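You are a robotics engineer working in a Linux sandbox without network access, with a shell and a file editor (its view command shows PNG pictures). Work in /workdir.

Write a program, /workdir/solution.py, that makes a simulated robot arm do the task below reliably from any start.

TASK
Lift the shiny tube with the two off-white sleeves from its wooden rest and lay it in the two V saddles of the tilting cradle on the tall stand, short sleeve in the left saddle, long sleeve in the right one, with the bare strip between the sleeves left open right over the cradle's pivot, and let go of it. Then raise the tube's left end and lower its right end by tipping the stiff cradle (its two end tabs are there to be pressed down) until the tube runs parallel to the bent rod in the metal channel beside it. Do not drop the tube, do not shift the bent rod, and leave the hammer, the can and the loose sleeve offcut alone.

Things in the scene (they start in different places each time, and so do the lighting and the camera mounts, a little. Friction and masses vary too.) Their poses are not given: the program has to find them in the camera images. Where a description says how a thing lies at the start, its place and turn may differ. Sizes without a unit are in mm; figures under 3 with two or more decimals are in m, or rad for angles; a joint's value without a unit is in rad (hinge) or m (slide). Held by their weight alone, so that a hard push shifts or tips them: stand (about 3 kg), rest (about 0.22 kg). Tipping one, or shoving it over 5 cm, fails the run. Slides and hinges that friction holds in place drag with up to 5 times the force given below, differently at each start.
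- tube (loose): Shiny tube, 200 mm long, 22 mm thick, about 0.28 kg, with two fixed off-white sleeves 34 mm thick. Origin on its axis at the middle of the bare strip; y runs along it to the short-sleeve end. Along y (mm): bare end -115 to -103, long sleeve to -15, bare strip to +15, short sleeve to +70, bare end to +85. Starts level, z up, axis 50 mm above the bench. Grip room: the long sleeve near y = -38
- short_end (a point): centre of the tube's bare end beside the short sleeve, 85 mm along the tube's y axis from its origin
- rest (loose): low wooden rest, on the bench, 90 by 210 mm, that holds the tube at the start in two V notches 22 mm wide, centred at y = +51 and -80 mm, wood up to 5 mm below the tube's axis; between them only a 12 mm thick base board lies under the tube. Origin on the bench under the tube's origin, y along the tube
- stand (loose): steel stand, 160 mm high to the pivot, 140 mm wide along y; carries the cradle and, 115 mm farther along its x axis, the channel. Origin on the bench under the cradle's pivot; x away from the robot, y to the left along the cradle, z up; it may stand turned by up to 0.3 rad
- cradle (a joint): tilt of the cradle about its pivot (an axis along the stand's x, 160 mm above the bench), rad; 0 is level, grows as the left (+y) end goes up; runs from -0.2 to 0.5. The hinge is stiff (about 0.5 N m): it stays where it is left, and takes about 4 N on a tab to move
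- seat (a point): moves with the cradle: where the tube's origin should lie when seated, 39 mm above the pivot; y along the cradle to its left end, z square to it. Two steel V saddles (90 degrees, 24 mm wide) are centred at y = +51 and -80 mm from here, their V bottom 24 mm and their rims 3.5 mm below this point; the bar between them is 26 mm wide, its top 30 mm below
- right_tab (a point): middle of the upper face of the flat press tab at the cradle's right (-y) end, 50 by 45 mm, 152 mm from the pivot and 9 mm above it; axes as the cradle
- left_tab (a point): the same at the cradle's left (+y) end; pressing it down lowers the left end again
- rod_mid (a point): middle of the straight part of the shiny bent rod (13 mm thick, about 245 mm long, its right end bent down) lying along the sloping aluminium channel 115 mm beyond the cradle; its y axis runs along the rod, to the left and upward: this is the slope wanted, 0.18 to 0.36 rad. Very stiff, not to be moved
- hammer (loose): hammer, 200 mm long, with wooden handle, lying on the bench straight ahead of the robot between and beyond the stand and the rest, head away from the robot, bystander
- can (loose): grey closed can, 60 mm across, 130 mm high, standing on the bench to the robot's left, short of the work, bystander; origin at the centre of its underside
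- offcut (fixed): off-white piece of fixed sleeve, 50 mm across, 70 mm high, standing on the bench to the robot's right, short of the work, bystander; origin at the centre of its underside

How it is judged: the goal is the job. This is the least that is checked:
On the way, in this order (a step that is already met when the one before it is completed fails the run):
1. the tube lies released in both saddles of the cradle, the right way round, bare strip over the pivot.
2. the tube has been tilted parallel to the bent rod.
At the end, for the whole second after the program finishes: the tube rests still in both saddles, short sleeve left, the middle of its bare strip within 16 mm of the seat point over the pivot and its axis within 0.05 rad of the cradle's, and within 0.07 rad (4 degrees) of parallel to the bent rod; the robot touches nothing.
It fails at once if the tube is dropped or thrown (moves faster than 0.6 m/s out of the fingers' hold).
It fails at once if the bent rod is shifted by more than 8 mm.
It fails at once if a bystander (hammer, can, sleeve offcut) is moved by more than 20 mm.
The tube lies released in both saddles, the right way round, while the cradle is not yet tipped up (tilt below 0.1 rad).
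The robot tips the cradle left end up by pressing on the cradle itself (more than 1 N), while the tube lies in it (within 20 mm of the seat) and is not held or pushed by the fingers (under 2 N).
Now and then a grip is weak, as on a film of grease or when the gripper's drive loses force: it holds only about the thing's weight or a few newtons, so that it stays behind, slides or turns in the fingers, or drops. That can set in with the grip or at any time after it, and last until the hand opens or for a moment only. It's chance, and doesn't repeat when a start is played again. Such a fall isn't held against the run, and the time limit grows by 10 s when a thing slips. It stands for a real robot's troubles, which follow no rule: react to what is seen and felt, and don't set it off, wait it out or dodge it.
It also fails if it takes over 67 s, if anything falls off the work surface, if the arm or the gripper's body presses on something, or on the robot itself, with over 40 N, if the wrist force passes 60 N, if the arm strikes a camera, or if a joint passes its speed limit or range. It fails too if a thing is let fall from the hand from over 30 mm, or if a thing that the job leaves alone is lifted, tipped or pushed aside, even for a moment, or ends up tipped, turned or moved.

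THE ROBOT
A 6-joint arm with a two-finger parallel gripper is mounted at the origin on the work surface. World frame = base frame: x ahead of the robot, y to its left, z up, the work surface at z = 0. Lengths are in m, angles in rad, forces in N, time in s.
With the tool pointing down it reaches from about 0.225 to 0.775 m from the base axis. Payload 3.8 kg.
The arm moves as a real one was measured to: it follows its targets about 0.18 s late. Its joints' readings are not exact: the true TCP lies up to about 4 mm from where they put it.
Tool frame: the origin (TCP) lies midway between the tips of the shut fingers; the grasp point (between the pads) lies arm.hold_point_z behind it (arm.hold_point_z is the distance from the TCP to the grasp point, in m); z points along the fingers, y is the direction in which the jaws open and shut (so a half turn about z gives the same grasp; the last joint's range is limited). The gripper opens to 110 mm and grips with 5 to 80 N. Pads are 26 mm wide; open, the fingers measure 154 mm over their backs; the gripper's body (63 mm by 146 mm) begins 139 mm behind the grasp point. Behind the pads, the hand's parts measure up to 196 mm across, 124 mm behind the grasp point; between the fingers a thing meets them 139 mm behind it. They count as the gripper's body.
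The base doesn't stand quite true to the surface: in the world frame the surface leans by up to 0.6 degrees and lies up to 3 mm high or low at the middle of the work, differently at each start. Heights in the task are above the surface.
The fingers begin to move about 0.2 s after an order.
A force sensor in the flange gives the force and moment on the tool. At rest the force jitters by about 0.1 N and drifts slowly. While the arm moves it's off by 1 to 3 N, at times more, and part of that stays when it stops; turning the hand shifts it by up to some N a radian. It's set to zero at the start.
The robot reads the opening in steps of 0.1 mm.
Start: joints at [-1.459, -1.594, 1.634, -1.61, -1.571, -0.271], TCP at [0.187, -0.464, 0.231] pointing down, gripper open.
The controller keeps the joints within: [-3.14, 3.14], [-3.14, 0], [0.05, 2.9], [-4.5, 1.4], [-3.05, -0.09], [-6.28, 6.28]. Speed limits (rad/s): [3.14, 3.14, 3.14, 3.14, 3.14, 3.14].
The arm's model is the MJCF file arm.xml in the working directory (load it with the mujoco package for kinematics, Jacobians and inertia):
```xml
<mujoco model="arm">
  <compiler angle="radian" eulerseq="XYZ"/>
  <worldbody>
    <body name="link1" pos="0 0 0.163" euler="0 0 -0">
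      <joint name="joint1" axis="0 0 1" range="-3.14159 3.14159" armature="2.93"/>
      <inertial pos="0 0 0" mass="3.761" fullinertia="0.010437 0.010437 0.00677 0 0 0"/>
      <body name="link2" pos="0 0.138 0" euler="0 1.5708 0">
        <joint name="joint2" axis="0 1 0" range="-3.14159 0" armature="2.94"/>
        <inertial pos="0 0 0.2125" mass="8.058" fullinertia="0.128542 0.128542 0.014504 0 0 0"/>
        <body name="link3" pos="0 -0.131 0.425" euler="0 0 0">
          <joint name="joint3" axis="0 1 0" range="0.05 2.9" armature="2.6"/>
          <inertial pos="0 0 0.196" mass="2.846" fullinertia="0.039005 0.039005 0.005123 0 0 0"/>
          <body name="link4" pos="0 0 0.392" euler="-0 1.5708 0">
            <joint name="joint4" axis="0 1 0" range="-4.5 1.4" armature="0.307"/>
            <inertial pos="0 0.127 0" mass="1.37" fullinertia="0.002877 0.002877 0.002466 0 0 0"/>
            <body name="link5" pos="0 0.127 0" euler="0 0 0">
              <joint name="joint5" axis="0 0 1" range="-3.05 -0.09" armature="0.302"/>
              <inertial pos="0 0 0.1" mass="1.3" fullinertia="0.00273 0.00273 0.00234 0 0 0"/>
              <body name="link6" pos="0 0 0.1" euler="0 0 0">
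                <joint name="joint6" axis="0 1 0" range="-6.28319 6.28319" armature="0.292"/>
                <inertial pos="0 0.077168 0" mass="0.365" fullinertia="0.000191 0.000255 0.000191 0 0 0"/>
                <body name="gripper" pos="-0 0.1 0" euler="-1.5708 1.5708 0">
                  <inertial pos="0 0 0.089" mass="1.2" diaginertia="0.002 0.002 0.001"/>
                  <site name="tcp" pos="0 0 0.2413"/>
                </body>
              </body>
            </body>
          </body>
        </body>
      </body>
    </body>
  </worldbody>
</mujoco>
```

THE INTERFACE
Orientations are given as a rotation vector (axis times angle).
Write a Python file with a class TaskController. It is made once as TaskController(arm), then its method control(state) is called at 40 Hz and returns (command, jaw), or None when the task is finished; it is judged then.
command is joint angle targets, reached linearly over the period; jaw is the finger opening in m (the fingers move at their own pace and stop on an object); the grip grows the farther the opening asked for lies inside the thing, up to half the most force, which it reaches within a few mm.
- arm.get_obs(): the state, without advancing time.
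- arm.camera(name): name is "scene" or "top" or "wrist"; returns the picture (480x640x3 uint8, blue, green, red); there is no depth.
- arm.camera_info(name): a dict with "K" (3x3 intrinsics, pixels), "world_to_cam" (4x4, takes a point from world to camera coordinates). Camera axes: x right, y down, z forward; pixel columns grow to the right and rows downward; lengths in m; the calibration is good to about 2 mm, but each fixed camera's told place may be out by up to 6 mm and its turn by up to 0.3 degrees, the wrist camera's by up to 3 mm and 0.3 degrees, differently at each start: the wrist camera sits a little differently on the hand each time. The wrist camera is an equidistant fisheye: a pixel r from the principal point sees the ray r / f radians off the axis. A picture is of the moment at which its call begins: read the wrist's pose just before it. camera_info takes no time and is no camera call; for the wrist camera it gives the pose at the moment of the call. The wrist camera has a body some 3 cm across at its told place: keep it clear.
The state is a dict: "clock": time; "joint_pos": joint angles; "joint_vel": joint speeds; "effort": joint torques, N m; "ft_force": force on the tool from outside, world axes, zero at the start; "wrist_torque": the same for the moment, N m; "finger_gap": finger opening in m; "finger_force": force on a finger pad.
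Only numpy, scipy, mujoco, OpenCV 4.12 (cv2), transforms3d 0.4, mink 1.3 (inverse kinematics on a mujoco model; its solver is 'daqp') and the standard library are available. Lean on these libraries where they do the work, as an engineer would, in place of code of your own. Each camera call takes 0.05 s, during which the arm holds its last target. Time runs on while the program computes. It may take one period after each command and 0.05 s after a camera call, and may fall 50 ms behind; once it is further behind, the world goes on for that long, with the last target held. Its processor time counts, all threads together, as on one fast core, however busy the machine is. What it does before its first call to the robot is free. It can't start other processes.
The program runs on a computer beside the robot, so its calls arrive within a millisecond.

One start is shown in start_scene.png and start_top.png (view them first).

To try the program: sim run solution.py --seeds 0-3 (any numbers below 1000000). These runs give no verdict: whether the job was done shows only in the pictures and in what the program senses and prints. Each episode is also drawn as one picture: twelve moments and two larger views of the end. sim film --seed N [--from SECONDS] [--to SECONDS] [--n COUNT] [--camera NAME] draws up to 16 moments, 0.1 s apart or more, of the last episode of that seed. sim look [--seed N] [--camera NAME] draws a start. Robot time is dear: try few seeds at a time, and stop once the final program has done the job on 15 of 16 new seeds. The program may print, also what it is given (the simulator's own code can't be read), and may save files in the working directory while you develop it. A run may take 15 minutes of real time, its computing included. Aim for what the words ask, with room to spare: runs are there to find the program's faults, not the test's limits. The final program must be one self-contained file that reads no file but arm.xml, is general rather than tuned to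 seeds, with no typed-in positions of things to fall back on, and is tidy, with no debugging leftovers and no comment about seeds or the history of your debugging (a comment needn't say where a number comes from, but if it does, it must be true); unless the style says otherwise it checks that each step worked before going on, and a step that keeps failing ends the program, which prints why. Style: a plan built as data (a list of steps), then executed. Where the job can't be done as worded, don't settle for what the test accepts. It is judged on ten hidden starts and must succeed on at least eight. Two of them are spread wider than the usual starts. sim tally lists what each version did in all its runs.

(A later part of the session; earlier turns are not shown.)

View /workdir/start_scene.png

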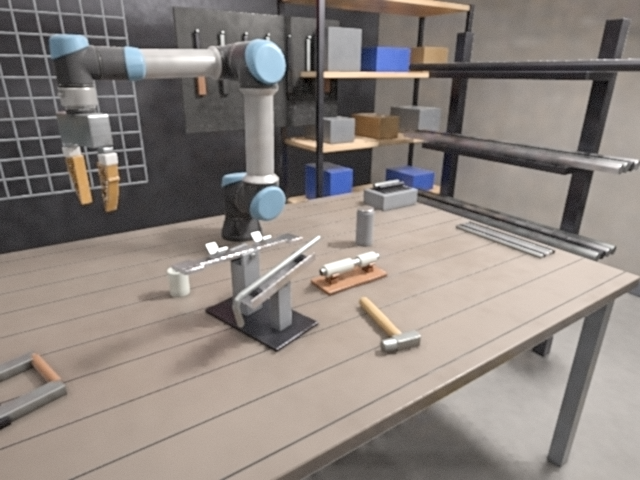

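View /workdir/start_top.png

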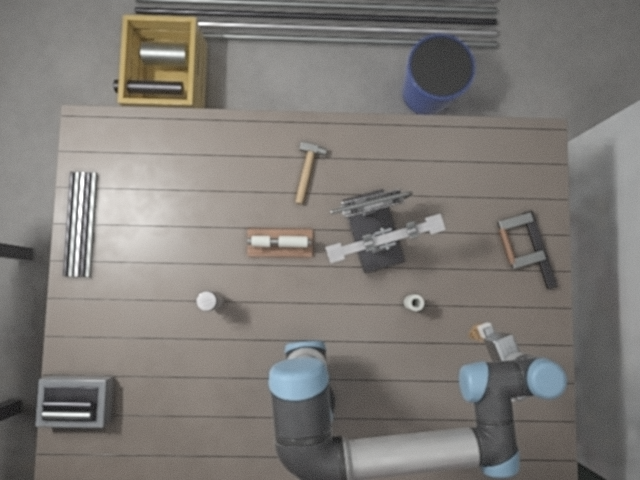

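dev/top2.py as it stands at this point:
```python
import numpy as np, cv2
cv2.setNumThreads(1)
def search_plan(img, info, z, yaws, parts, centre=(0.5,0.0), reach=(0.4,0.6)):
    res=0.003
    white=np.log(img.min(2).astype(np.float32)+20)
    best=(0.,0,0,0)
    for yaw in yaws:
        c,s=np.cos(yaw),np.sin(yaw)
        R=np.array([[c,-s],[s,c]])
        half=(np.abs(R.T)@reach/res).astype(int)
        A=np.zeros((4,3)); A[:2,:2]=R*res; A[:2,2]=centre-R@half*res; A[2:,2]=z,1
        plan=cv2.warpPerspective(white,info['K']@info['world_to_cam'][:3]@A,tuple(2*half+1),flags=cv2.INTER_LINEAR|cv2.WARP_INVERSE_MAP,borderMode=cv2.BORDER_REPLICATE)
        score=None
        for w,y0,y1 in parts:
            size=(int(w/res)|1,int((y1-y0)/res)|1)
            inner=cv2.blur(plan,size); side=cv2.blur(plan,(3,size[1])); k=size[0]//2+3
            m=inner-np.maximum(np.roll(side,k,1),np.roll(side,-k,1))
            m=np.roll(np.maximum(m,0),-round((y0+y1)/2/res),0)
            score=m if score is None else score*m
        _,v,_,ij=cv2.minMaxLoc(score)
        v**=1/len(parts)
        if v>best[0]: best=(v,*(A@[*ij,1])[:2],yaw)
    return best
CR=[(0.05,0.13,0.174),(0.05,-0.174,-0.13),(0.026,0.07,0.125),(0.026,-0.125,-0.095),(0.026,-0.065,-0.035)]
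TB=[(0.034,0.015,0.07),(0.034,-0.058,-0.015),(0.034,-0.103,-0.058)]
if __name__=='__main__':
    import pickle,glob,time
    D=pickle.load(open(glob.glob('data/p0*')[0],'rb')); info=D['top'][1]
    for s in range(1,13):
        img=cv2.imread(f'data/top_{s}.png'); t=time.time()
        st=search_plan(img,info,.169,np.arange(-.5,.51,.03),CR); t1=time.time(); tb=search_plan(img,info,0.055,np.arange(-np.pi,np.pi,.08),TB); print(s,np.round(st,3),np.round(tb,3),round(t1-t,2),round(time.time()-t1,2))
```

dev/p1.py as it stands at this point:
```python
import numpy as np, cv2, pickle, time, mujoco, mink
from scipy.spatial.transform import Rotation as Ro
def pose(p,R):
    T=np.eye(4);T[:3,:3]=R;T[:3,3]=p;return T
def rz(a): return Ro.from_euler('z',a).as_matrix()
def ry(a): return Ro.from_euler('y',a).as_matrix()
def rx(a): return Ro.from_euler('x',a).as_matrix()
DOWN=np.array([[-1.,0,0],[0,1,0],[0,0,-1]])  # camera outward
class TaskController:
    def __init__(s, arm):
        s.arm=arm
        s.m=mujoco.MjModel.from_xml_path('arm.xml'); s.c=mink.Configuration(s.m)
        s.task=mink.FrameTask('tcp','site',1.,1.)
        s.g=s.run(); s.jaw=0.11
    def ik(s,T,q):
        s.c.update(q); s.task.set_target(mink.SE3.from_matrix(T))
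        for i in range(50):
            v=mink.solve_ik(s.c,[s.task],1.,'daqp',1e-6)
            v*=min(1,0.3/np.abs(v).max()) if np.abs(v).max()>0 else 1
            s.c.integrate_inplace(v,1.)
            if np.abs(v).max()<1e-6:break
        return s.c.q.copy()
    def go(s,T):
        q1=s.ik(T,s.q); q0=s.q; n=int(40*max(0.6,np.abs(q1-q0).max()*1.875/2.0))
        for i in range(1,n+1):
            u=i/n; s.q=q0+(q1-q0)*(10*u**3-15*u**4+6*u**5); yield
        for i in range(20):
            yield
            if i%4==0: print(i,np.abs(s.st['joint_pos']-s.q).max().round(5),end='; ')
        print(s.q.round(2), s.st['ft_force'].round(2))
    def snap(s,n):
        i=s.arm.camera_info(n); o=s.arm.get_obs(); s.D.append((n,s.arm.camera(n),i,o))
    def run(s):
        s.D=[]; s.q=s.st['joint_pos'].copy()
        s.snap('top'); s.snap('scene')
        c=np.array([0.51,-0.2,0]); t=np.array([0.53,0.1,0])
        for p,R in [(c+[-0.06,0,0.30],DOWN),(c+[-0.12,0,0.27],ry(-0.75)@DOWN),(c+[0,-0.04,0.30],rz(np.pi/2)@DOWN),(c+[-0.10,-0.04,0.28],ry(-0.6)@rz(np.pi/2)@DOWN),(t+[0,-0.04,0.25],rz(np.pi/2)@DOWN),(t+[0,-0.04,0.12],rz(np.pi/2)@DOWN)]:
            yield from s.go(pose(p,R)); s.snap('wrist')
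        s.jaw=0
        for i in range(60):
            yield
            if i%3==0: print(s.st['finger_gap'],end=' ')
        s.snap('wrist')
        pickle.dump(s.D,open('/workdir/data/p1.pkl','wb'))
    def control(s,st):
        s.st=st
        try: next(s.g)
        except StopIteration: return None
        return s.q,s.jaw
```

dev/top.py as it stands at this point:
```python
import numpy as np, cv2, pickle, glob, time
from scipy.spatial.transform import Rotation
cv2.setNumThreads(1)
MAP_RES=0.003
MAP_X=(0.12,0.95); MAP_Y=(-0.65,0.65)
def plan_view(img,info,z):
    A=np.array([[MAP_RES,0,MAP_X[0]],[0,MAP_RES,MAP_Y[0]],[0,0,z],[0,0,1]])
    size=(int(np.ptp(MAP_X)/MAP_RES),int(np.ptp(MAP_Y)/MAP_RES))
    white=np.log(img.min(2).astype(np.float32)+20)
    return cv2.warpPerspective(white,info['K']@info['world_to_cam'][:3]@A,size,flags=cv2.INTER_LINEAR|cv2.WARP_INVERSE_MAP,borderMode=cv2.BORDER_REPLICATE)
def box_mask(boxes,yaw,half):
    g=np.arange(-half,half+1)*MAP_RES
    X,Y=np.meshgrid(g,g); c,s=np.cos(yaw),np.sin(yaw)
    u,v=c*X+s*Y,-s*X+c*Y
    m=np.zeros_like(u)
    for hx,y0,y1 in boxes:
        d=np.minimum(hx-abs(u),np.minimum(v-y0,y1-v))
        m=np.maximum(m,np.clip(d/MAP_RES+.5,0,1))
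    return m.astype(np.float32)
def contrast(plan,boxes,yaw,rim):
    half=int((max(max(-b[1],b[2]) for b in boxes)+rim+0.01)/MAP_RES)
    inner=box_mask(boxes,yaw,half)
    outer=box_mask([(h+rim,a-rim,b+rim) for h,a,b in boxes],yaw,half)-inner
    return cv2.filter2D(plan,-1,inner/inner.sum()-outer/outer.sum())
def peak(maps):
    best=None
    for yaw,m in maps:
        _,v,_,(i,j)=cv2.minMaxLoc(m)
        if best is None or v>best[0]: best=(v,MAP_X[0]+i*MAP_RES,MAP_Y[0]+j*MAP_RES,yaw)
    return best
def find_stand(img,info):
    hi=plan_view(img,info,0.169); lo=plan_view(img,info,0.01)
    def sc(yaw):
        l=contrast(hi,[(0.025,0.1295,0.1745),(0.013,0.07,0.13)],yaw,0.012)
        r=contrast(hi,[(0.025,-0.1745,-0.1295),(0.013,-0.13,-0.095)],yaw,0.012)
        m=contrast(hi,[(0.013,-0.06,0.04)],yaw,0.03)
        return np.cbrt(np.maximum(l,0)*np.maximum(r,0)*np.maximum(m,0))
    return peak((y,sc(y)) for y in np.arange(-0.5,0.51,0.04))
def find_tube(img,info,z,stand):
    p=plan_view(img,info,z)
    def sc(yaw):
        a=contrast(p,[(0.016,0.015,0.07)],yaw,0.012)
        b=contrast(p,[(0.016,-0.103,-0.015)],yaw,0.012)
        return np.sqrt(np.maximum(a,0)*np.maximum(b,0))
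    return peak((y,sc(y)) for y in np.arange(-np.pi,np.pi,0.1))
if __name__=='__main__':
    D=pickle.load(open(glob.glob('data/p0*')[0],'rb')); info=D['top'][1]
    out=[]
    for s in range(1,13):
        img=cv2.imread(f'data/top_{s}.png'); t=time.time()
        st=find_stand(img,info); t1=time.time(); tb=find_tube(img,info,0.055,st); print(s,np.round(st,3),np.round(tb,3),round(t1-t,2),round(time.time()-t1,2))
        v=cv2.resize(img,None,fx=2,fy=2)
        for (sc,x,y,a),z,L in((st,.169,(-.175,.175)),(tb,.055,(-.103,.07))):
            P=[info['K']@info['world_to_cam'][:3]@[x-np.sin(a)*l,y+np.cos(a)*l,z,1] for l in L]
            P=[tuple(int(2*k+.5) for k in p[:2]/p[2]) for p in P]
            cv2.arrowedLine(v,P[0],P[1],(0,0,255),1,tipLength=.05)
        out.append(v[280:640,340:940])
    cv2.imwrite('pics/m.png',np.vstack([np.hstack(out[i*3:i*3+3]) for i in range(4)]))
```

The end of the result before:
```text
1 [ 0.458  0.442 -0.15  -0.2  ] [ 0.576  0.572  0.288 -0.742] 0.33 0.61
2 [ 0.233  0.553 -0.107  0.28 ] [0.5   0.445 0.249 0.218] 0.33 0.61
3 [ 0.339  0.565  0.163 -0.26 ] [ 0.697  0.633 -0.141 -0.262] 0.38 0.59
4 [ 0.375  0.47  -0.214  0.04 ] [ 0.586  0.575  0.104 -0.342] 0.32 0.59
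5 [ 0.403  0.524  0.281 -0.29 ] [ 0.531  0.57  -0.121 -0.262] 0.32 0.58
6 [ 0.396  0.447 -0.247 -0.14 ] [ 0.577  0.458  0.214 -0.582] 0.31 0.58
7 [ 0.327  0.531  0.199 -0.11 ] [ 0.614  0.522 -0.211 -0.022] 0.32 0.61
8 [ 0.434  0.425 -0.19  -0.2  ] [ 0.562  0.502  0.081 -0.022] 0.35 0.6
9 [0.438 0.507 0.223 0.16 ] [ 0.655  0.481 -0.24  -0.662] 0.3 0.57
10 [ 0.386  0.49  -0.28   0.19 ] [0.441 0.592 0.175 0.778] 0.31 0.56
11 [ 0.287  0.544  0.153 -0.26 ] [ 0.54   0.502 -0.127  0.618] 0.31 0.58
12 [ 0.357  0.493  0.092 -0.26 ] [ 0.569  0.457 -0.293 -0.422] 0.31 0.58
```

```bash
cd /workdir; python - <<'E'
a=open('dev/top2.py').read().split("if __name__")[0]
b=open('dev/p1.py').read()
i=b.index("        c=np.array([0.51"); j=b.index("    def control")
b=b[:i]+'''        _,x,y,a=search_plan(s.D[0][1],s.D[0][2],.169,np.arange(-.5,.51,.03),CR)
        _,tx,ty,ta=search_plan(s.D[0][1],s.D[0][2],.055,np.arange(-1.5,1.5,.08),TB)
        S=pose([x,y,0.16],rz(a)); U=pose([tx,ty,0.05],rz(ta))
        def cam(F,p,R): return F@pose(p,R)@pose([0.075,0,0.22],np.eye(3))
        yield from s.go(pose([0.25,-0.42,0.36],rz(-1)@DOWN))
        for T in [cam(S,[0.05,0,0.38],DOWN),cam(S,[-0.10,0,0.36],ry(-0.42)@DOWN),cam(S,[-0.12,0.03,0.36],ry(-0.42)@rz(np.pi/2)@DOWN),cam(U,[0,0.0,0.48],rz(np.pi/2)@DOWN)]:
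            yield from s.go(T); s.snap('wrist')
        pickle.dump((s.D,S,U),open('/workdir/data/p2_%d_%d.pkl'%(x*1000,y*1000),'wb'))
'''+b[j:]
b=b.replace("            if i%4==0: print(i,np.abs(s.st['joint_pos']-s.q).max().round(5),end='; ')\n","")
open('dev/p2.py','w').write(a+b)
E
sim run dev/p2.py --seeds 1-3
python -c "
import cv2,numpy as np,pickle,glob
cv2.imwrite('pics/m.png',np.hstack([np.vstack([d[1] for d in pickle.load(open(f,'rb'))[0][2:]]) for f in sorted(glob.glob('data/p2*'))]))"
```

View /workdir/pics/m.png

```text
seed 1: ran (8.52 s, 0.17 s of it while the program computed)
  peaks (forces smoothed over 0.04 s; joint_speed as a share of its limit): {'wrist_N': 4.93, 'joint_speed': 0.62}
  printed:
    [-1.31 -1.58  1.29 -1.28 -1.57 -0.31] [ 0.76  1.05 -0.05]
    [-0.45 -1.49  1.3  -1.38 -1.57 -0.73] [ 1.87  8.57 -0.15]
    [-0.8  -1.91  1.87 -1.74 -1.2  -1.04] [-0.36  8.44  1.95]
    [-0.74 -1.74  1.67 -1.73 -1.21 -2.55] [-10.17  11.11  -1.08]
    [ 0.13 -1.6   1.43 -1.41 -1.57 -1.62] [-6.44 11.16 -0.03]
seed 2: ran (9.27 s, 0.34 s of it while the program computed)
  peaks (forces smoothed over 0.04 s; joint_speed as a share of its limit): {'wrist_N': 5.32, 'joint_speed': 0.62}
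  printed:
    [-1.31 -1.58  1.29 -1.28 -1.57 -0.31] [ 0.01 -0.14 -0.38]
    [ 0.07 -1.42  1.21 -1.37 -1.57  0.33] [0.01 1.47 0.44]
    [ 0.24 -1.78  1.82 -1.98 -1.77  0.46] [0.16 2.44 0.91]
    [ 0.08 -1.77  1.74 -1.94 -1.71 -1.26] [-3.74  3.22 -1.03]
    [-0.54 -1.17  0.92 -1.32 -1.57 -1.89] [-3.57  3.34  0.12]
seed 3: ran (8.76 s, 0.31 s of it while the program computed)
  peaks (forces smoothed over 0.04 s; joint_speed as a share of its limit): {'wrist_N': 5.09, 'joint_speed': 0.61}
  printed:
    [-1.31 -1.58  1.29 -1.28 -1.57 -0.31] [-0.52 -0.38 -0.78]
    [-0.72 -1.65  1.46 -1.38 -1.57 -0.79] [-2.45 -0.01 -0.39]
    [-1.17 -2.06  1.94 -1.59 -1.18 -1.21] [-2.36  0.19 -0.3 ]
    [-1.08 -1.88  1.77 -1.64 -1.19 -2.68] [-3.23 -2.28 -1.33]
    [-0.14 -1.51  1.34 -1.41 -1.57 -1.41] [-3.29 -2.09 -0.7 ]
seed 1 drawn, picture: /workdir/pics/film_5_1.png
seed 2 drawn, picture: /workdir/pics/film_5_2.png
seed 3 drawn, picture: /workdir/pics/film_5_3.png
3 run
```

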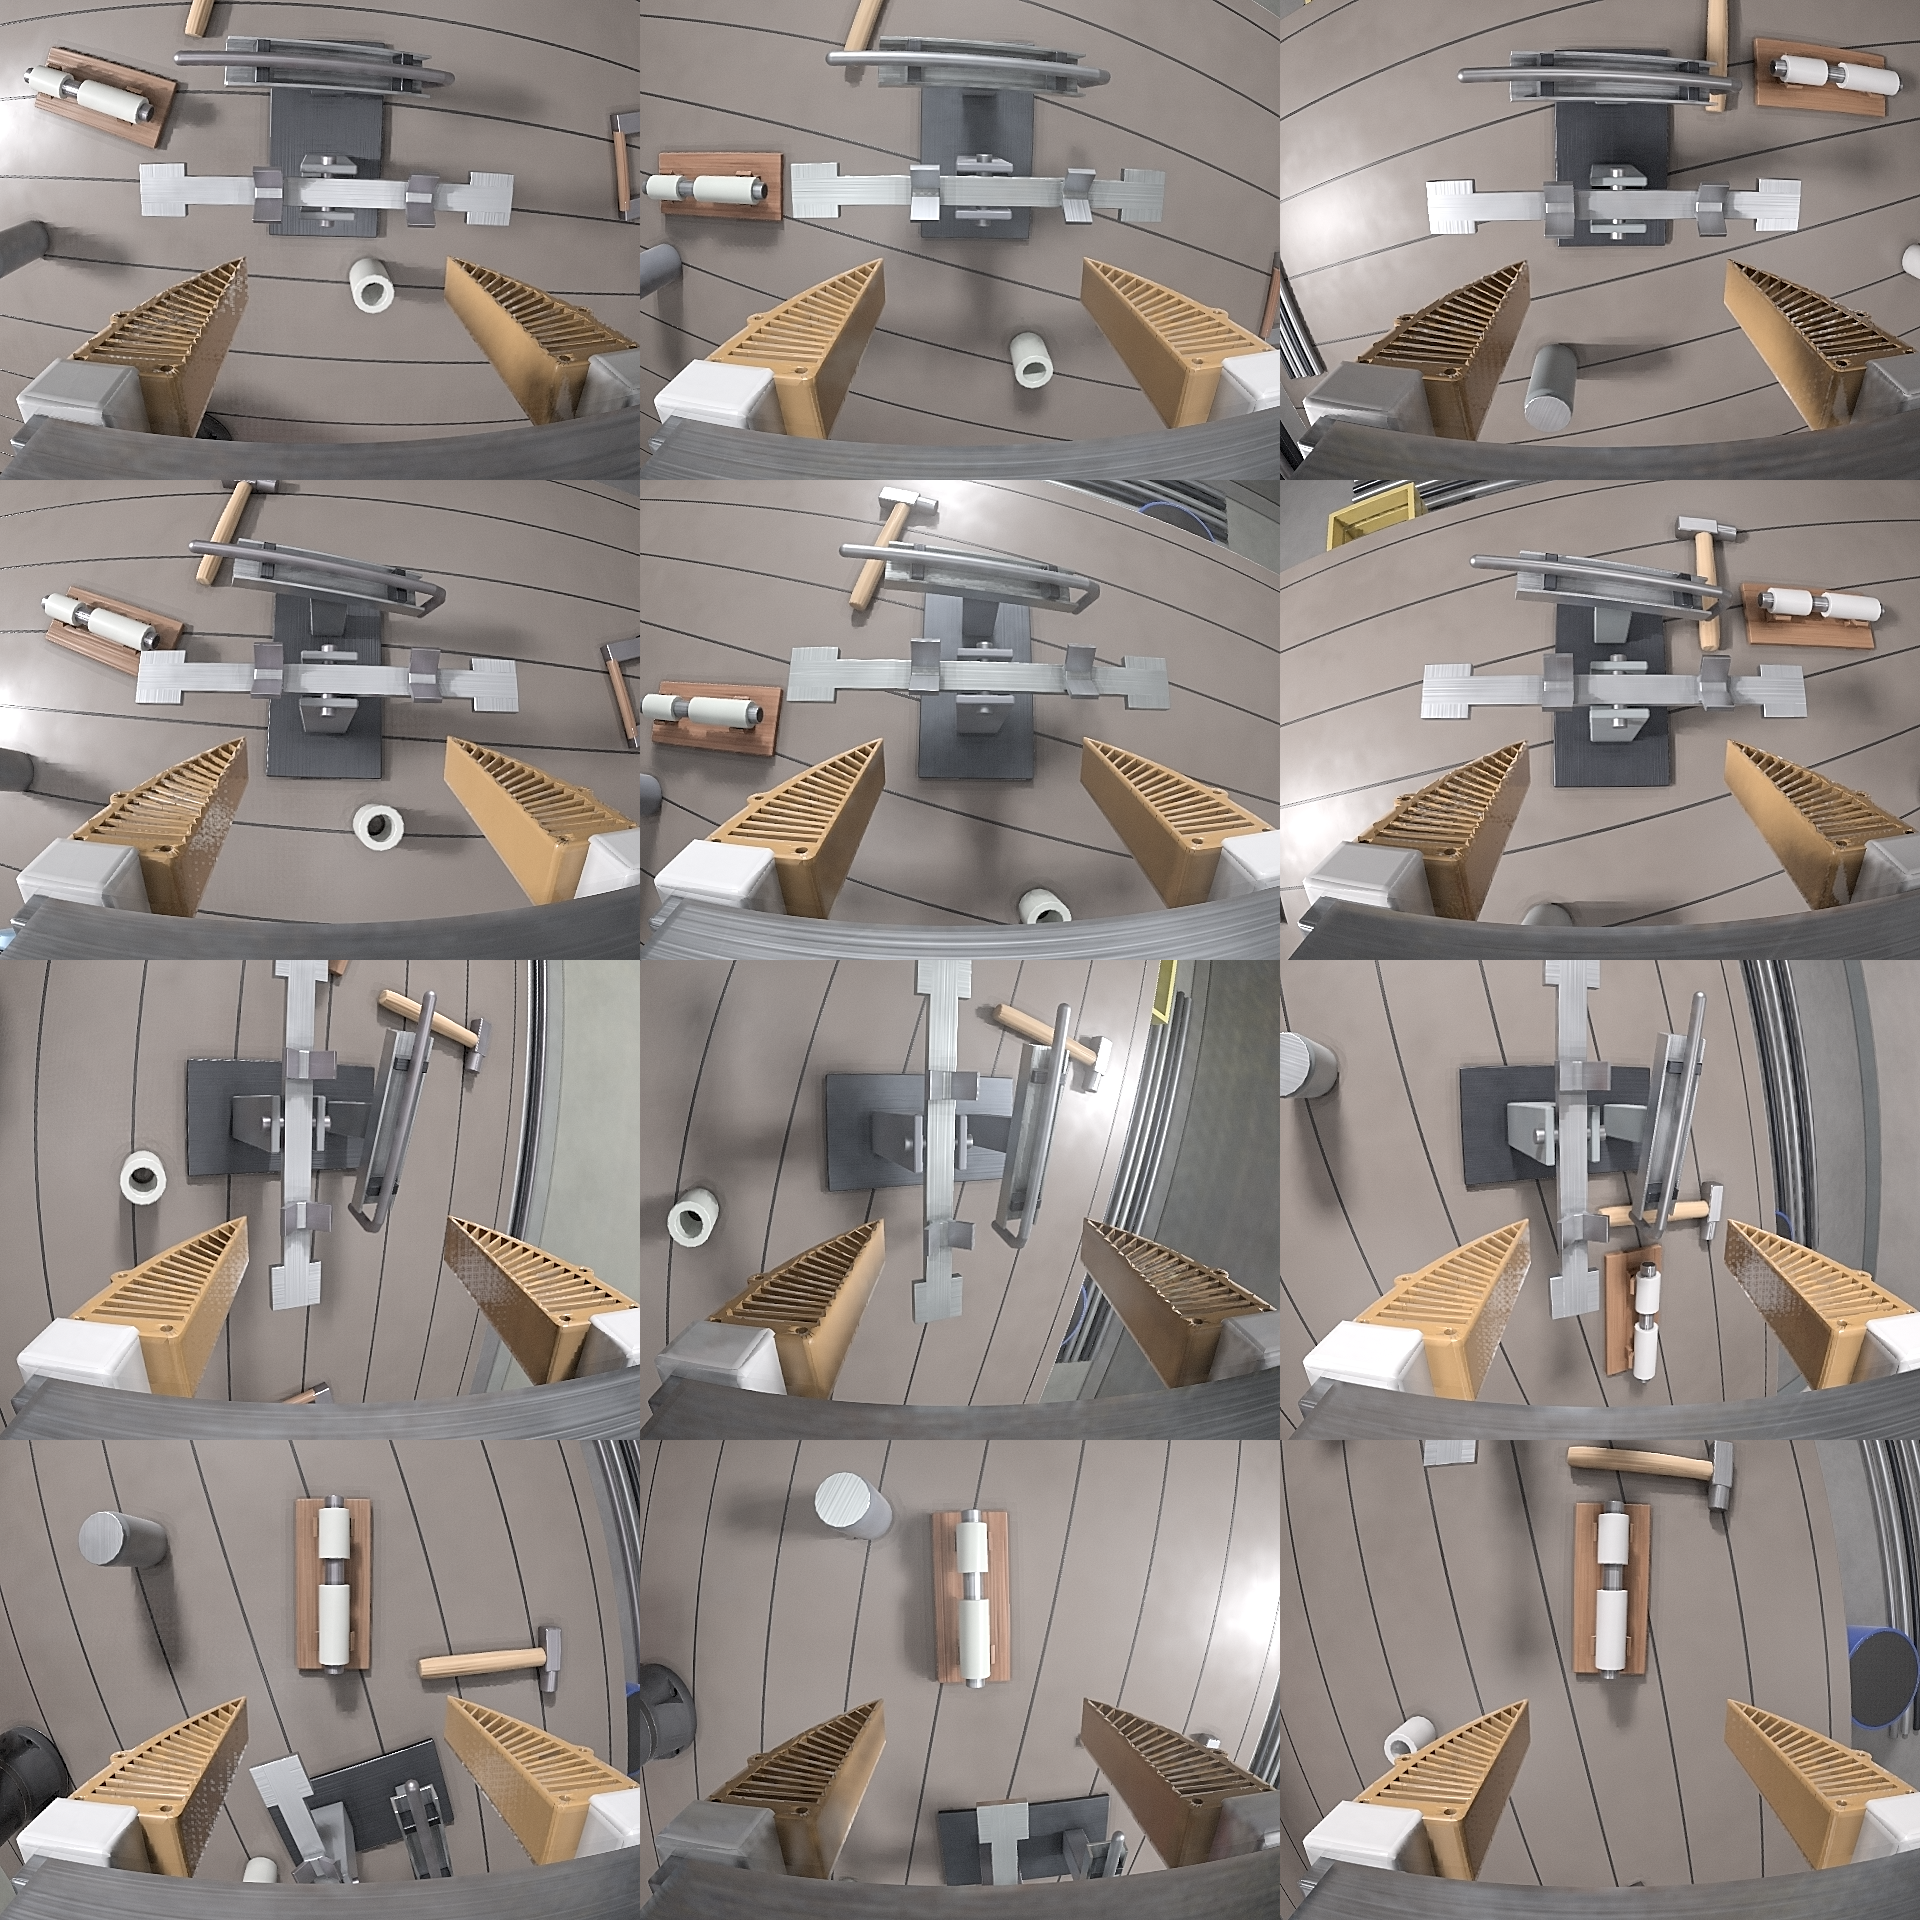

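```bash
cd /workdir; cat > dev/fit.py <<'E'
import numpy as np, cv2
from scipy.optimize import least_squares
from scipy.spatial.transform import Rotation
def pose(p=(0,0,0),R=np.eye(3)):
    T=np.eye(4);T[:3,:3]=R;T[:3,3]=p;return T
def rot(axes,*a): return Rotation.from_euler(axes,a if len(a)>1 else a[0]).as_matrix()
def apply(T,P): return np.asarray(P)@T[:3,:3].T+T[:3,3]
class View:
    def __init__(s,img,info):
        s.raw=img
        s.image=cv2.GaussianBlur(img.astype(np.float32),(0,0),0.7); s.K=info['K']; s.T=info['world_to_cam']; s.eye=np.linalg.inv(s.T)[:3,3]
    def project(s,P):
        c=apply(s.T,P); r=np.hypot(c[...,0],c[...,1])+1e-12
        return c[...,:2]*(np.arctan2(r,c[...,2])/r)[...,None]*s.K[0,0]+s.K[:2,2]
    def sample(s,uv):
        uv=uv.astype(np.float32)
        return cv2.remap(s.image,uv[...,0],uv[...,1],cv2.INTER_LINEAR,borderMode=cv2.BORDER_REPLICATE)
    def edge(s,uv,n):
        return np.linalg.norm(s.sample(uv+.7*n)-s.sample(uv-.7*n),axis=-1)
    def lay(s,P,D):
        uv=s.project(P); t=s.project(P+1e-4*D)-uv; t/=np.linalg.norm(t,axis=-1,keepdims=True)
        return uv,t[...,::-1]*[1,-1]
def segs(L,step=0.004):
    P=[];D=[]
    for a,b in L:
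        a,b=np.array(a,float),np.array(b,float); n=max(2,int(np.linalg.norm(b-a)/step))
        P.append(a+(b-a)*((np.arange(n)+.5)/n)[:,None]); D.append(np.tile((b-a)/np.linalg.norm(b-a),(n,1)))
    return np.vstack(P),np.vstack(D)
L=[]
for sy in(1,-1):
    L.append(((-.023,sy*.1745,.009),(.023,sy*.1745,.009)))
    for sx in(1,-1):
        L.append(((sx*.025,sy*.131,.009),(sx*.025,sy*.173,.009)))
        L.append(((sx*.015,sy*.1295,.009),(sx*.024,sy*.1295,.009)))
for sx in(1,-1):
    for a,b in((.08,.127),(-.127,-.105),(-.064,.035)): L.append(((sx*.013,a,.009),(sx*.013,b,.009)))
CP,CD=segs(L,0.003)
def cradle_pose(p): return pose(p[:3],rot('ZX',p[3],p[4]))
def cradle_model(p,v):
    T=cradle_pose(p); return apply(T,CP),CD@T[:3,:3].T
def fit(views,model,p0,sigma,ranges=(5,3,2),shift=0):
    p=np.array(p0,float); p0=p.copy()
    for it,R in enumerate(ranges):
        M=[]
        for v in views:
            uv,n=v.lay(*model(p,v))
            if shift and it==0:
                g=np.arange(-shift,shift+1.); G=np.stack(np.meshgrid(g,g),-1).reshape(-1,2)
                sc=np.sqrt(v.edge(uv[None]+G[:,None],n[None])).sum(1); uv=uv+G[sc.argmax()]
            o=np.arange(-R,R+.01,.25)
            e=v.edge(uv[:,None]+n[:,None]*o[None,:,None],n[:,None])
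            k=(e*np.exp(-.5*(o/R)**2)).argmax(1); s=e[np.arange(len(k)),k]
            w=np.clip(s/15,0,1)*(k>0)*(k<len(o)-1)
            M.append((uv+n*o[k][:,None],n,w))
        def res(p): return np.concatenate([w*((v.project(model(p,v)[0])-q)*n).sum(1) for v,(q,n,w) in zip(views,M)]+[(p-p0)/sigma])
        r=least_squares(res,p,loss='soft_l1' if it==0 else 'cauchy',f_scale=.7,x_scale=sigma,max_nfev=12); p=r.x
    w=np.concatenate([m[2] for m in M])
    return p,np.mean((w>.5)&(abs(r.fun[:len(w)])<1))
def draw(v,sets,box=(100,20,560,260),k=3):
    im=cv2.resize(v.raw,None,fx=k,fy=k,interpolation=cv2.INTER_CUBIC)
    for P in sets:
        for u in v.project(P): cv2.circle(im,tuple(np.round((u+.5)*k-.5).astype(int)),1,(0,0,255),-1)
    return im[box[1]*k:box[3]*k,box[0]*k:box[2]*k]
if __name__=='__main__':
    import pickle,glob,time
    np.set_printoptions(precision=4,suppress=True)
    out=[]
    for f in sorted(glob.glob('data/p2*')):
        D,S,U=pickle.load(open(f,'rb')); V=[View(d[1],d[2]) for d in D[2:]]
        p0=[*S[:3,3],np.arctan2(S[1,0],S[0,0]),0]; print(np.array(p0))
        sg=np.array([.01,.01,.01,.05,.05])
        for vs in(V[:1],V[1:2],V[2:3],V[:2]):
            t=time.time();p,q=fit(vs,cradle_model,p0,sg,shift=20); print(p,q,time.time()-t)
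        out.append(np.hstack([draw(v,[cradle_model(p,v)[0]],(130,20,540,250),2) for v in V[:2]]))
    cv2.imwrite('pics/m.png',np.vstack(out))
E
python dev/fit.py
```

View /workdir/pics/m.png

```text
[ 0.4536 -0.1957  0.16    0.07    0.    ]
[ 0.454  -0.187   0.1569  0.0445 -0.0113] 0.9901960784313726 0.07033300399780273
[ 0.4534 -0.1879  0.1568  0.0448 -0.0023] 1.0 0.04475855827331543
[ 0.4542 -0.1886  0.157   0.0436 -0.0077] 0.9215686274509803 0.05759406089782715
[ 0.4536 -0.1874  0.1562  0.0437 -0.0069] 0.9681372549019608 0.08632206916809082
[ 0.5492 -0.0951  0.16    0.28    0.    ]
[ 0.5532 -0.0992  0.1585  0.2656  0.0142] 0.9901960784313726 0.045600175857543945
[ 0.5534 -0.1001  0.1583  0.2638  0.0246] 0.9901960784313726 0.04380011558532715
[ 0.5544 -0.1037  0.1586  0.2618  0.0201] 0.9019607843137255 0.047059059143066406
[ 0.5534 -0.1     0.1583  0.2641  0.0243] 0.9779411764705882 0.07263326644897461
[ 0.5629  0.1664  0.16   -0.26    0.    ]
[ 0.5537  0.1689  0.1591 -0.2523  0.0021] 0.9754901960784313 0.04532480239868164
[ 0.5539  0.1691  0.1584 -0.2565  0.0062] 0.9558823529411765 0.04204416275024414
[ 0.5578  0.1662  0.1594 -0.2584  0.0037] 0.9166666666666666 0.044533729553222656
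[ 0.5536  0.1685  0.159  -0.2544  0.0123] 0.9558823529411765 0.0718224048614502
```

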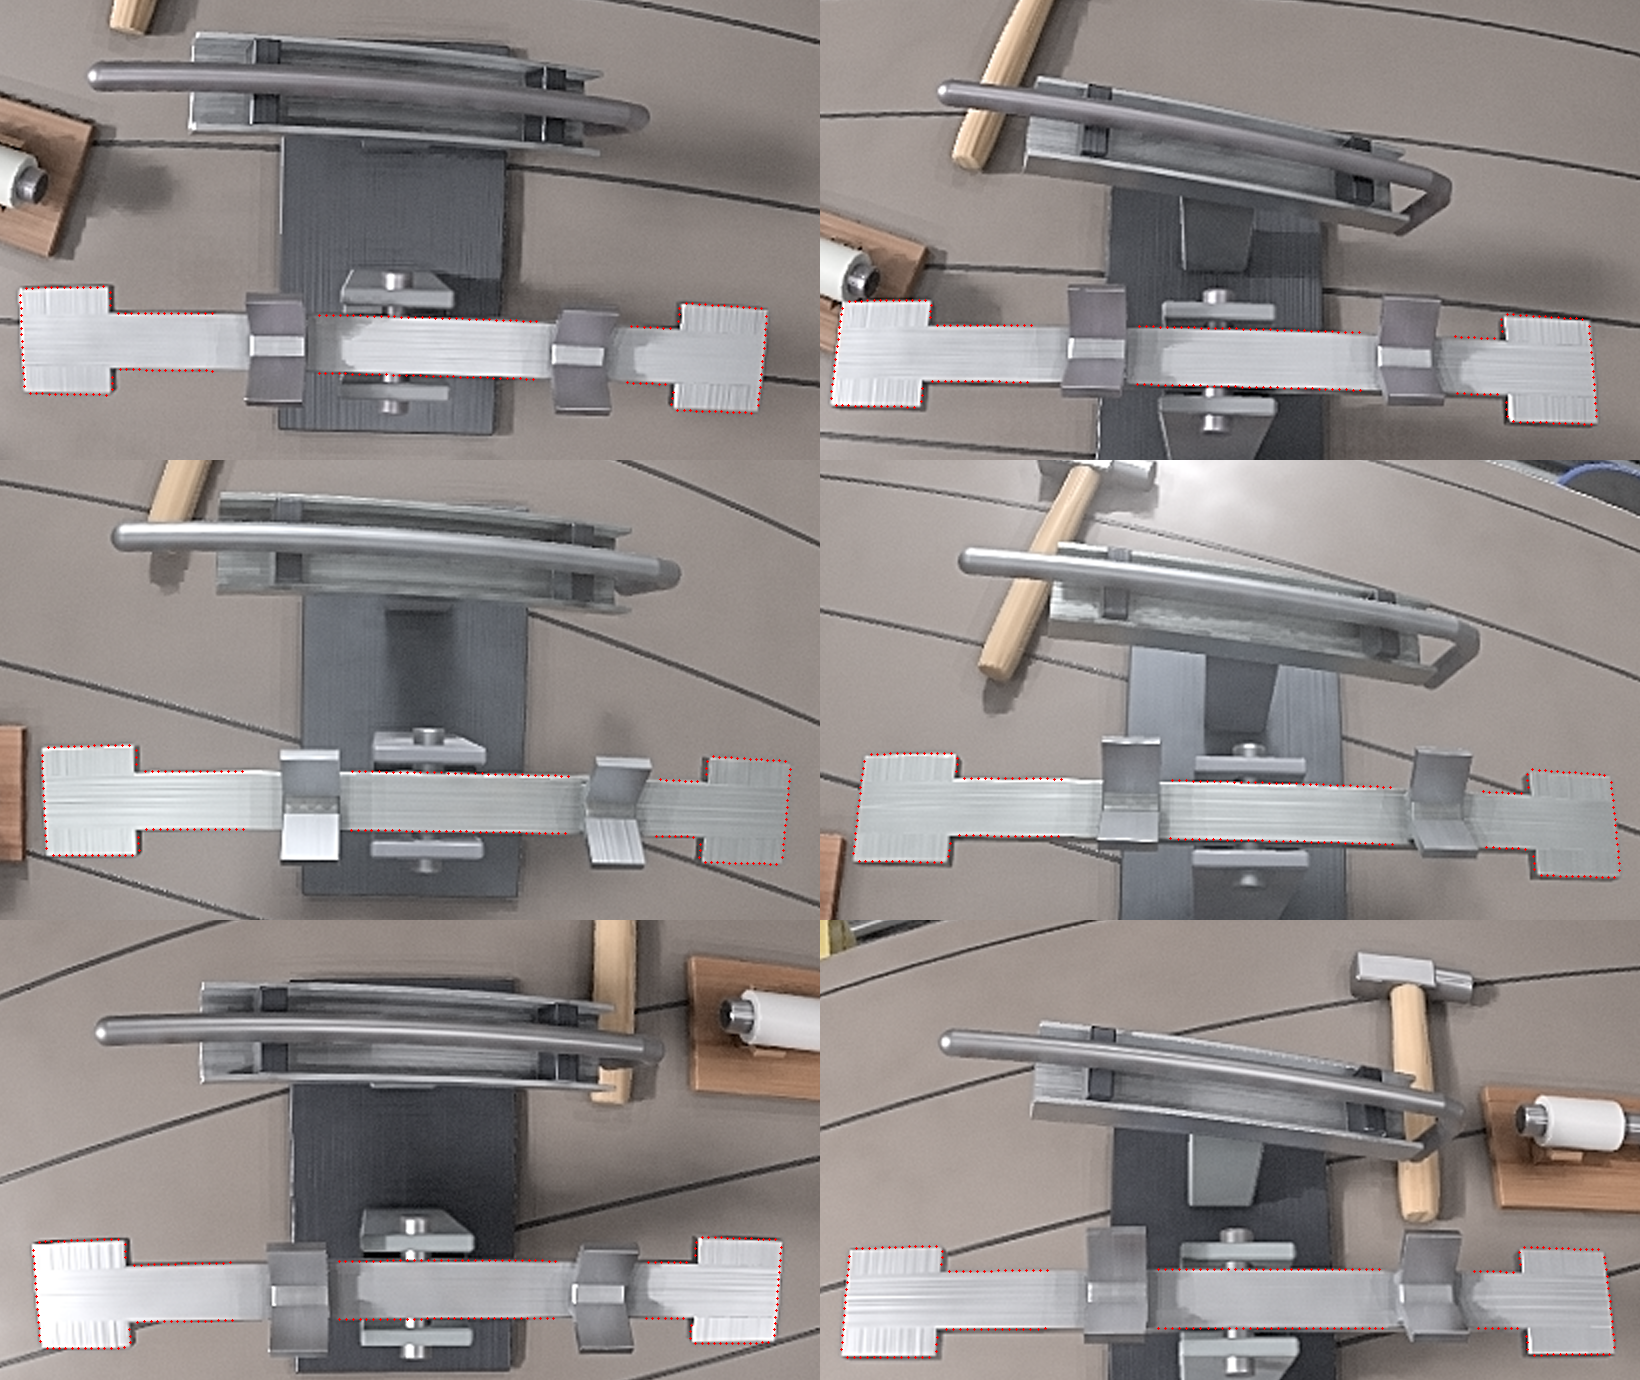

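```bash
cd /workdir; cat > dev/fit2.py <<'E'
from fit import *
def flanks(C,d,r,eye):
    w=eye-C; w-=np.outer(w@d,d); L=np.linalg.norm(w,axis=1,keepdims=True); w/=L
    side=np.cross(d,w)*np.sqrt(1-(r/L)**2); mid=C+r*w*r/L
    return np.vstack([mid+r*side,mid-r*side]),np.tile(d,(2*len(C),1))
def rod_model(S,ys=np.linspace(-.095,.125,45)):
    def m(p,v):
        T=S@pose([p[0],0,p[1]],rot('ZX',p[3],p[2]))
        return flanks(T[:3,3]+np.outer(ys,T[:3,1]),T[:3,1],.0065,v.eye)
    return m
def tube_model(p,v):
    T=cradle_pose(p); o,d=T[:3,3],T[:3,1]
    ys=np.r_[np.linspace(-.1,-.018,24),np.linspace(.018,.067,15)]
    P,D=flanks(o+np.outer(ys,d),d,.017,v.eye); P=[P];D=[D]
    w=v.eye-o; w-=(w@d)*d; w/=np.linalg.norm(w); s=np.cross(d,w)
    for y,out in((-.103,-1),(-.015,1),(.015,-1),(.07,1)):
        facing=((v.eye-o)@d-y)*out>0
        a=np.linspace(-1.1,1.1,10)[:,None]
        P.append(o+y*d+.017*(np.cos(a)*w+np.sin(a)*s)); D.append(-np.sin(a)*w+np.cos(a)*s)
    return np.vstack(P),np.vstack(D)
if __name__=='__main__':
    import pickle,glob,time
    np.set_printoptions(precision=4,suppress=True)
    out=[]
    for f in sorted(glob.glob('data/p2*')):
        D,S,U=pickle.load(open(f,'rb')); V=[View(d[1],d[2]) for d in D[2:]]
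        p0=[*S[:3,3],np.arctan2(S[1,0],S[0,0]),0]
        p,q=fit(V[:2],cradle_model,p0,np.array([.01,.01,.01,.05,.05]),shift=20)
        S=pose(p[:3],rot('z',p[3])); m=rod_model(S)
        zs=np.arange(-.03,.08,.001); sl=np.arange(.1,.45,.01)
        sc=np.array([[sum(np.sqrt(v.edge(*v.lay(*m([.115,z,s,0],v)))).mean() for v in V[:2]) for s in sl] for z in zs])
        for i in np.argsort(-sc.max(1))[:6]: print('  ',zs[i].round(3),sl[sc[i].argmax()].round(2),sc[i].max().round(2),end='')
        i,j=np.unravel_index(sc.argmax(),sc.shape); print()
        for vs,sg in((V[:2],[.003,.01,.1,.03]),(V[:2],[.003,.01,.1,.0001]),(V[1:2],[.0001,.01,.1,.0001]),(V[2:3],[.0001,.01,.1,.0001]),(V[:2],[.003,.01,.1,.003])):
            r,q=fit(vs,m,[.115,zs[i],sl[j],0],np.array(sg),(2,1.5)); print(r,q)
        t,q=fit(V[3:],tube_model,[*U[:3,3],np.arctan2(U[1,0],U[0,0]),0],np.array([.01,.01,.01,.1,.1]),shift=20); print('tube',t,q,U[:3,3])
        out.append(np.hstack([draw(v,[m(r,v)[0]],(150,20,490,140),2) for v in V[:2]]+[cv2.resize(cv2.rotate(draw(V[3],[tube_model(t,V[3])[0]],(290,40,370,260),3),0),None,fx=1,fy=1)]))
    cv2.imwrite('pics/m.png',np.vstack(out))
E
python dev/fit2.py
```

View /workdir/pics/m.png

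```text
   0.007 0.27 9.95   0.002 0.31 9.93   0.008 0.26 9.88   0.006 0.27 9.8   0.009 0.29 9.79   0.011 0.24 9.76
[ 0.1146  0.008   0.2524 -0.0066] 0.9055555555555556
[ 0.1148  0.0074  0.2685 -0.    ] 0.8888888888888888
[ 0.115   0.0074  0.2625 -0.    ] 0.8555555555555555
[ 0.115   0.0068  0.2778 -0.    ] 0.8555555555555555
[ 0.1146  0.0079  0.2539 -0.006 ] 0.8944444444444445
tube [ 0.553   0.1375  0.0479 -0.2992 -0.003 ] 1.0 [0.5503 0.132  0.05  ]
   -0.002 0.24 14.07   -0.001 0.23 13.58   -0.003 0.24 13.58   -0.004 0.2 12.36   0.0 0.23 12.09   -0.005 0.2 12.05
[ 0.1148 -0.0017  0.2365  0.0009] 0.9166666666666666
[ 0.1148 -0.0016  0.2351  0.    ] 0.9222222222222223
[ 0.115  -0.0019  0.2354 -0.    ] 0.9333333333333333
[ 0.115  -0.0004  0.2351 -0.    ] 0.9888888888888889
[ 0.1148 -0.0016  0.2355  0.0002] 0.9166666666666666
tube [ 0.4439  0.257   0.0481  0.2103 -0.0072] 0.9915254237288136 [0.4423 0.267  0.05  ]
   -0.015 0.26 11.38   0.0 0.27 11.3   -0.005 0.31 11.24   -0.014 0.27 11.22   0.001 0.26 11.19   -0.006 0.31 11.1
[ 0.1152 -0.0149  0.2755  0.007 ] 0.6666666666666666
[ 0.115  -0.0145  0.2625  0.    ] 0.6611111111111111
[ 0.115  -0.0145  0.2647  0.    ] 0.7777777777777778
[ 0.115  -0.0148  0.265   0.    ] 0.5777777777777777
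[ 0.1151 -0.0148  0.2704  0.0042] 0.6444444444444445
tube [ 0.6395 -0.1418  0.0459 -0.2403 -0.0124] 1.0 [ 0.6404 -0.1421  0.05  ]
```

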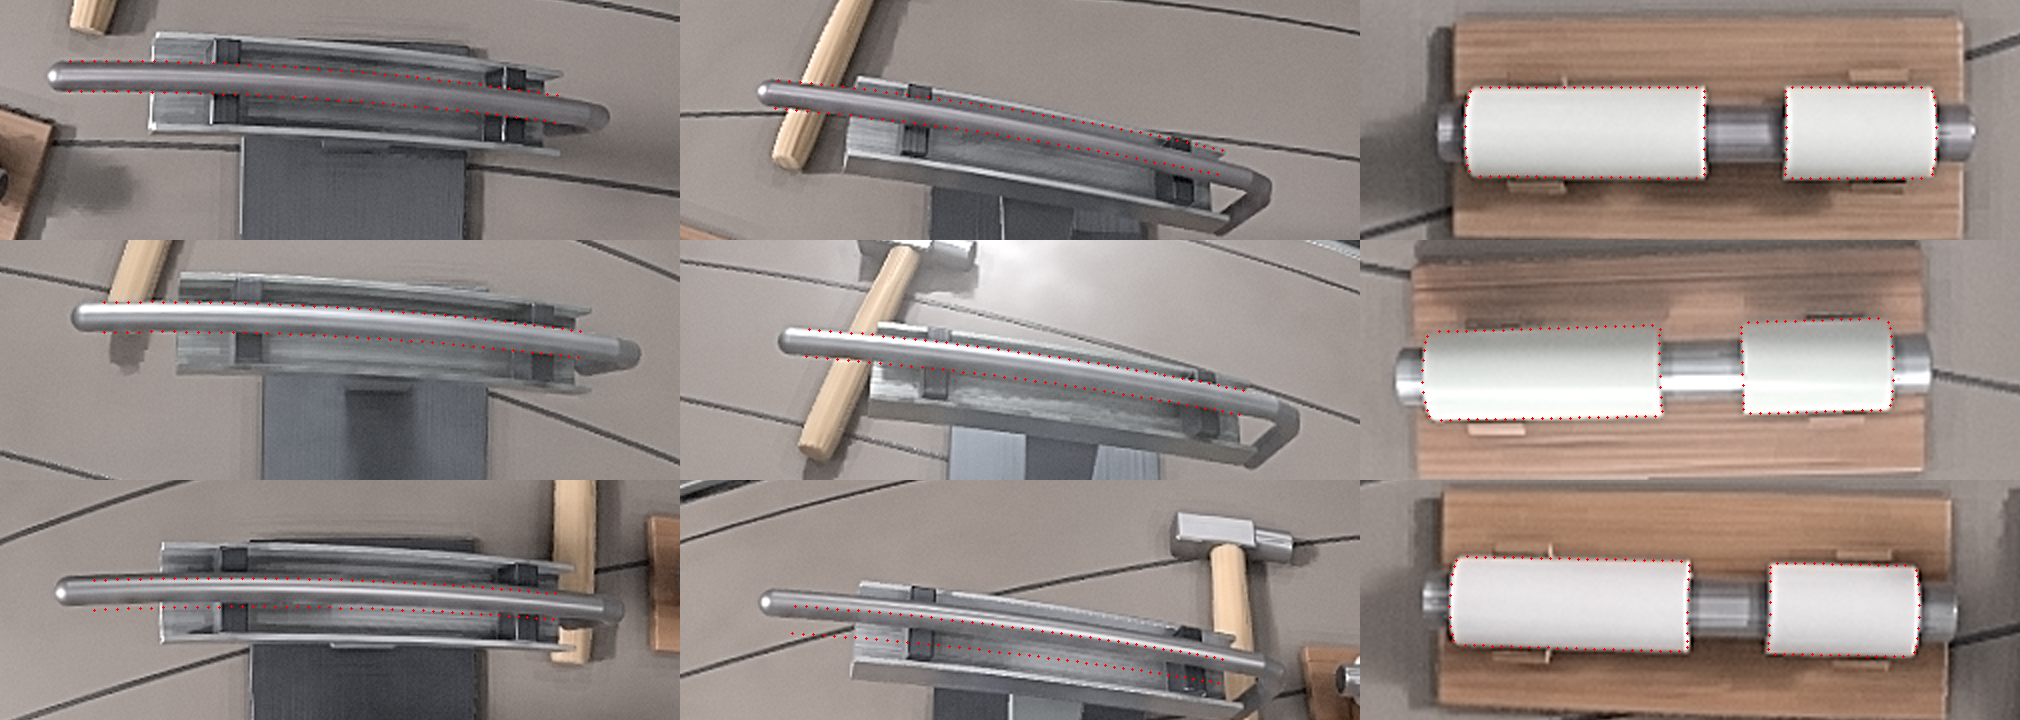

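```bash
cd /workdir; cat > dev/fit3.py <<'E'
from fit import *
import pickle,glob,time
np.set_printoptions(precision=4,suppress=True)
def strip(v,S,s,ys,zs):
    Y,Z=np.meshgrid(ys,zs); T=S@pose([.115,0,0],rot('x',s))
    return v.sample(v.project(apply(T,np.stack([0*Y,Y,Z],-1))))
out=[]
for f in sorted(glob.glob('data/p2*')):
    D,S,U=pickle.load(open(f,'rb')); V=[View(d[1],d[2]) for d in D[2:]]
    p0=[*S[:3,3],np.arctan2(S[1,0],S[0,0]),0]
    p,q=fit(V[:2],cradle_model,p0,np.array([.01,.01,.01,.05,.05]),shift=20)
    S=pose(p[:3],rot('z',p[3])); row=[]
    for v in V[:3]:
        sl=np.arange(.1,.45,.002)
        for zs in(np.arange(-.07,.05,.001),np.arange(-.012,.012,.001),np.arange(-.07,-.015,.001)):
            sc=[np.linalg.norm(np.diff(strip(v,S,s,np.arange(-.095,.125 if zs[0]>-.02 else .085,.003),zs),axis=0).mean(1),axis=-1).__pow__(2).sum() for s in sl]
            print(sl[np.argmax(sc)].round(3),(max(sc)/np.median(sc)).round(1),end=' | ')
            if zs[0]>-.02: b=sl[np.argmax(sc)]
        print()
        im=strip(v,S,b,np.arange(.16,-.16,-.0005),np.arange(.07,-.09,-.0005)).astype(np.uint8); im[140,::6]=(0,0,255); row.append(im)
    out.append(np.hstack(row))
cv2.imwrite('pics/m.png',np.vstack(out))
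E
python dev/fit3.py
```

View /workdir/pics/m.png

```text
0.308 1.4 | 0.29 1.4 | 0.43 2.0 | 
0.31 8.4 | 0.312 10.6 | 0.31 11.5 | 
0.31 9.7 | 0.316 10.2 | 0.31 14.3 | 
0.23 1.5 | 0.242 2.1 | 0.284 1.2 | 
0.234 4.4 | 0.236 10.5 | 0.244 2.3 | 
0.234 7.7 | 0.234 12.5 | 0.24 3.0 | 
0.258 1.5 | 0.252 2.8 | 0.404 1.1 | 
0.268 7.2 | 0.266 14.4 | 0.272 10.5 | 
0.27 9.6 | 0.268 11.8 | 0.272 13.2 |
```

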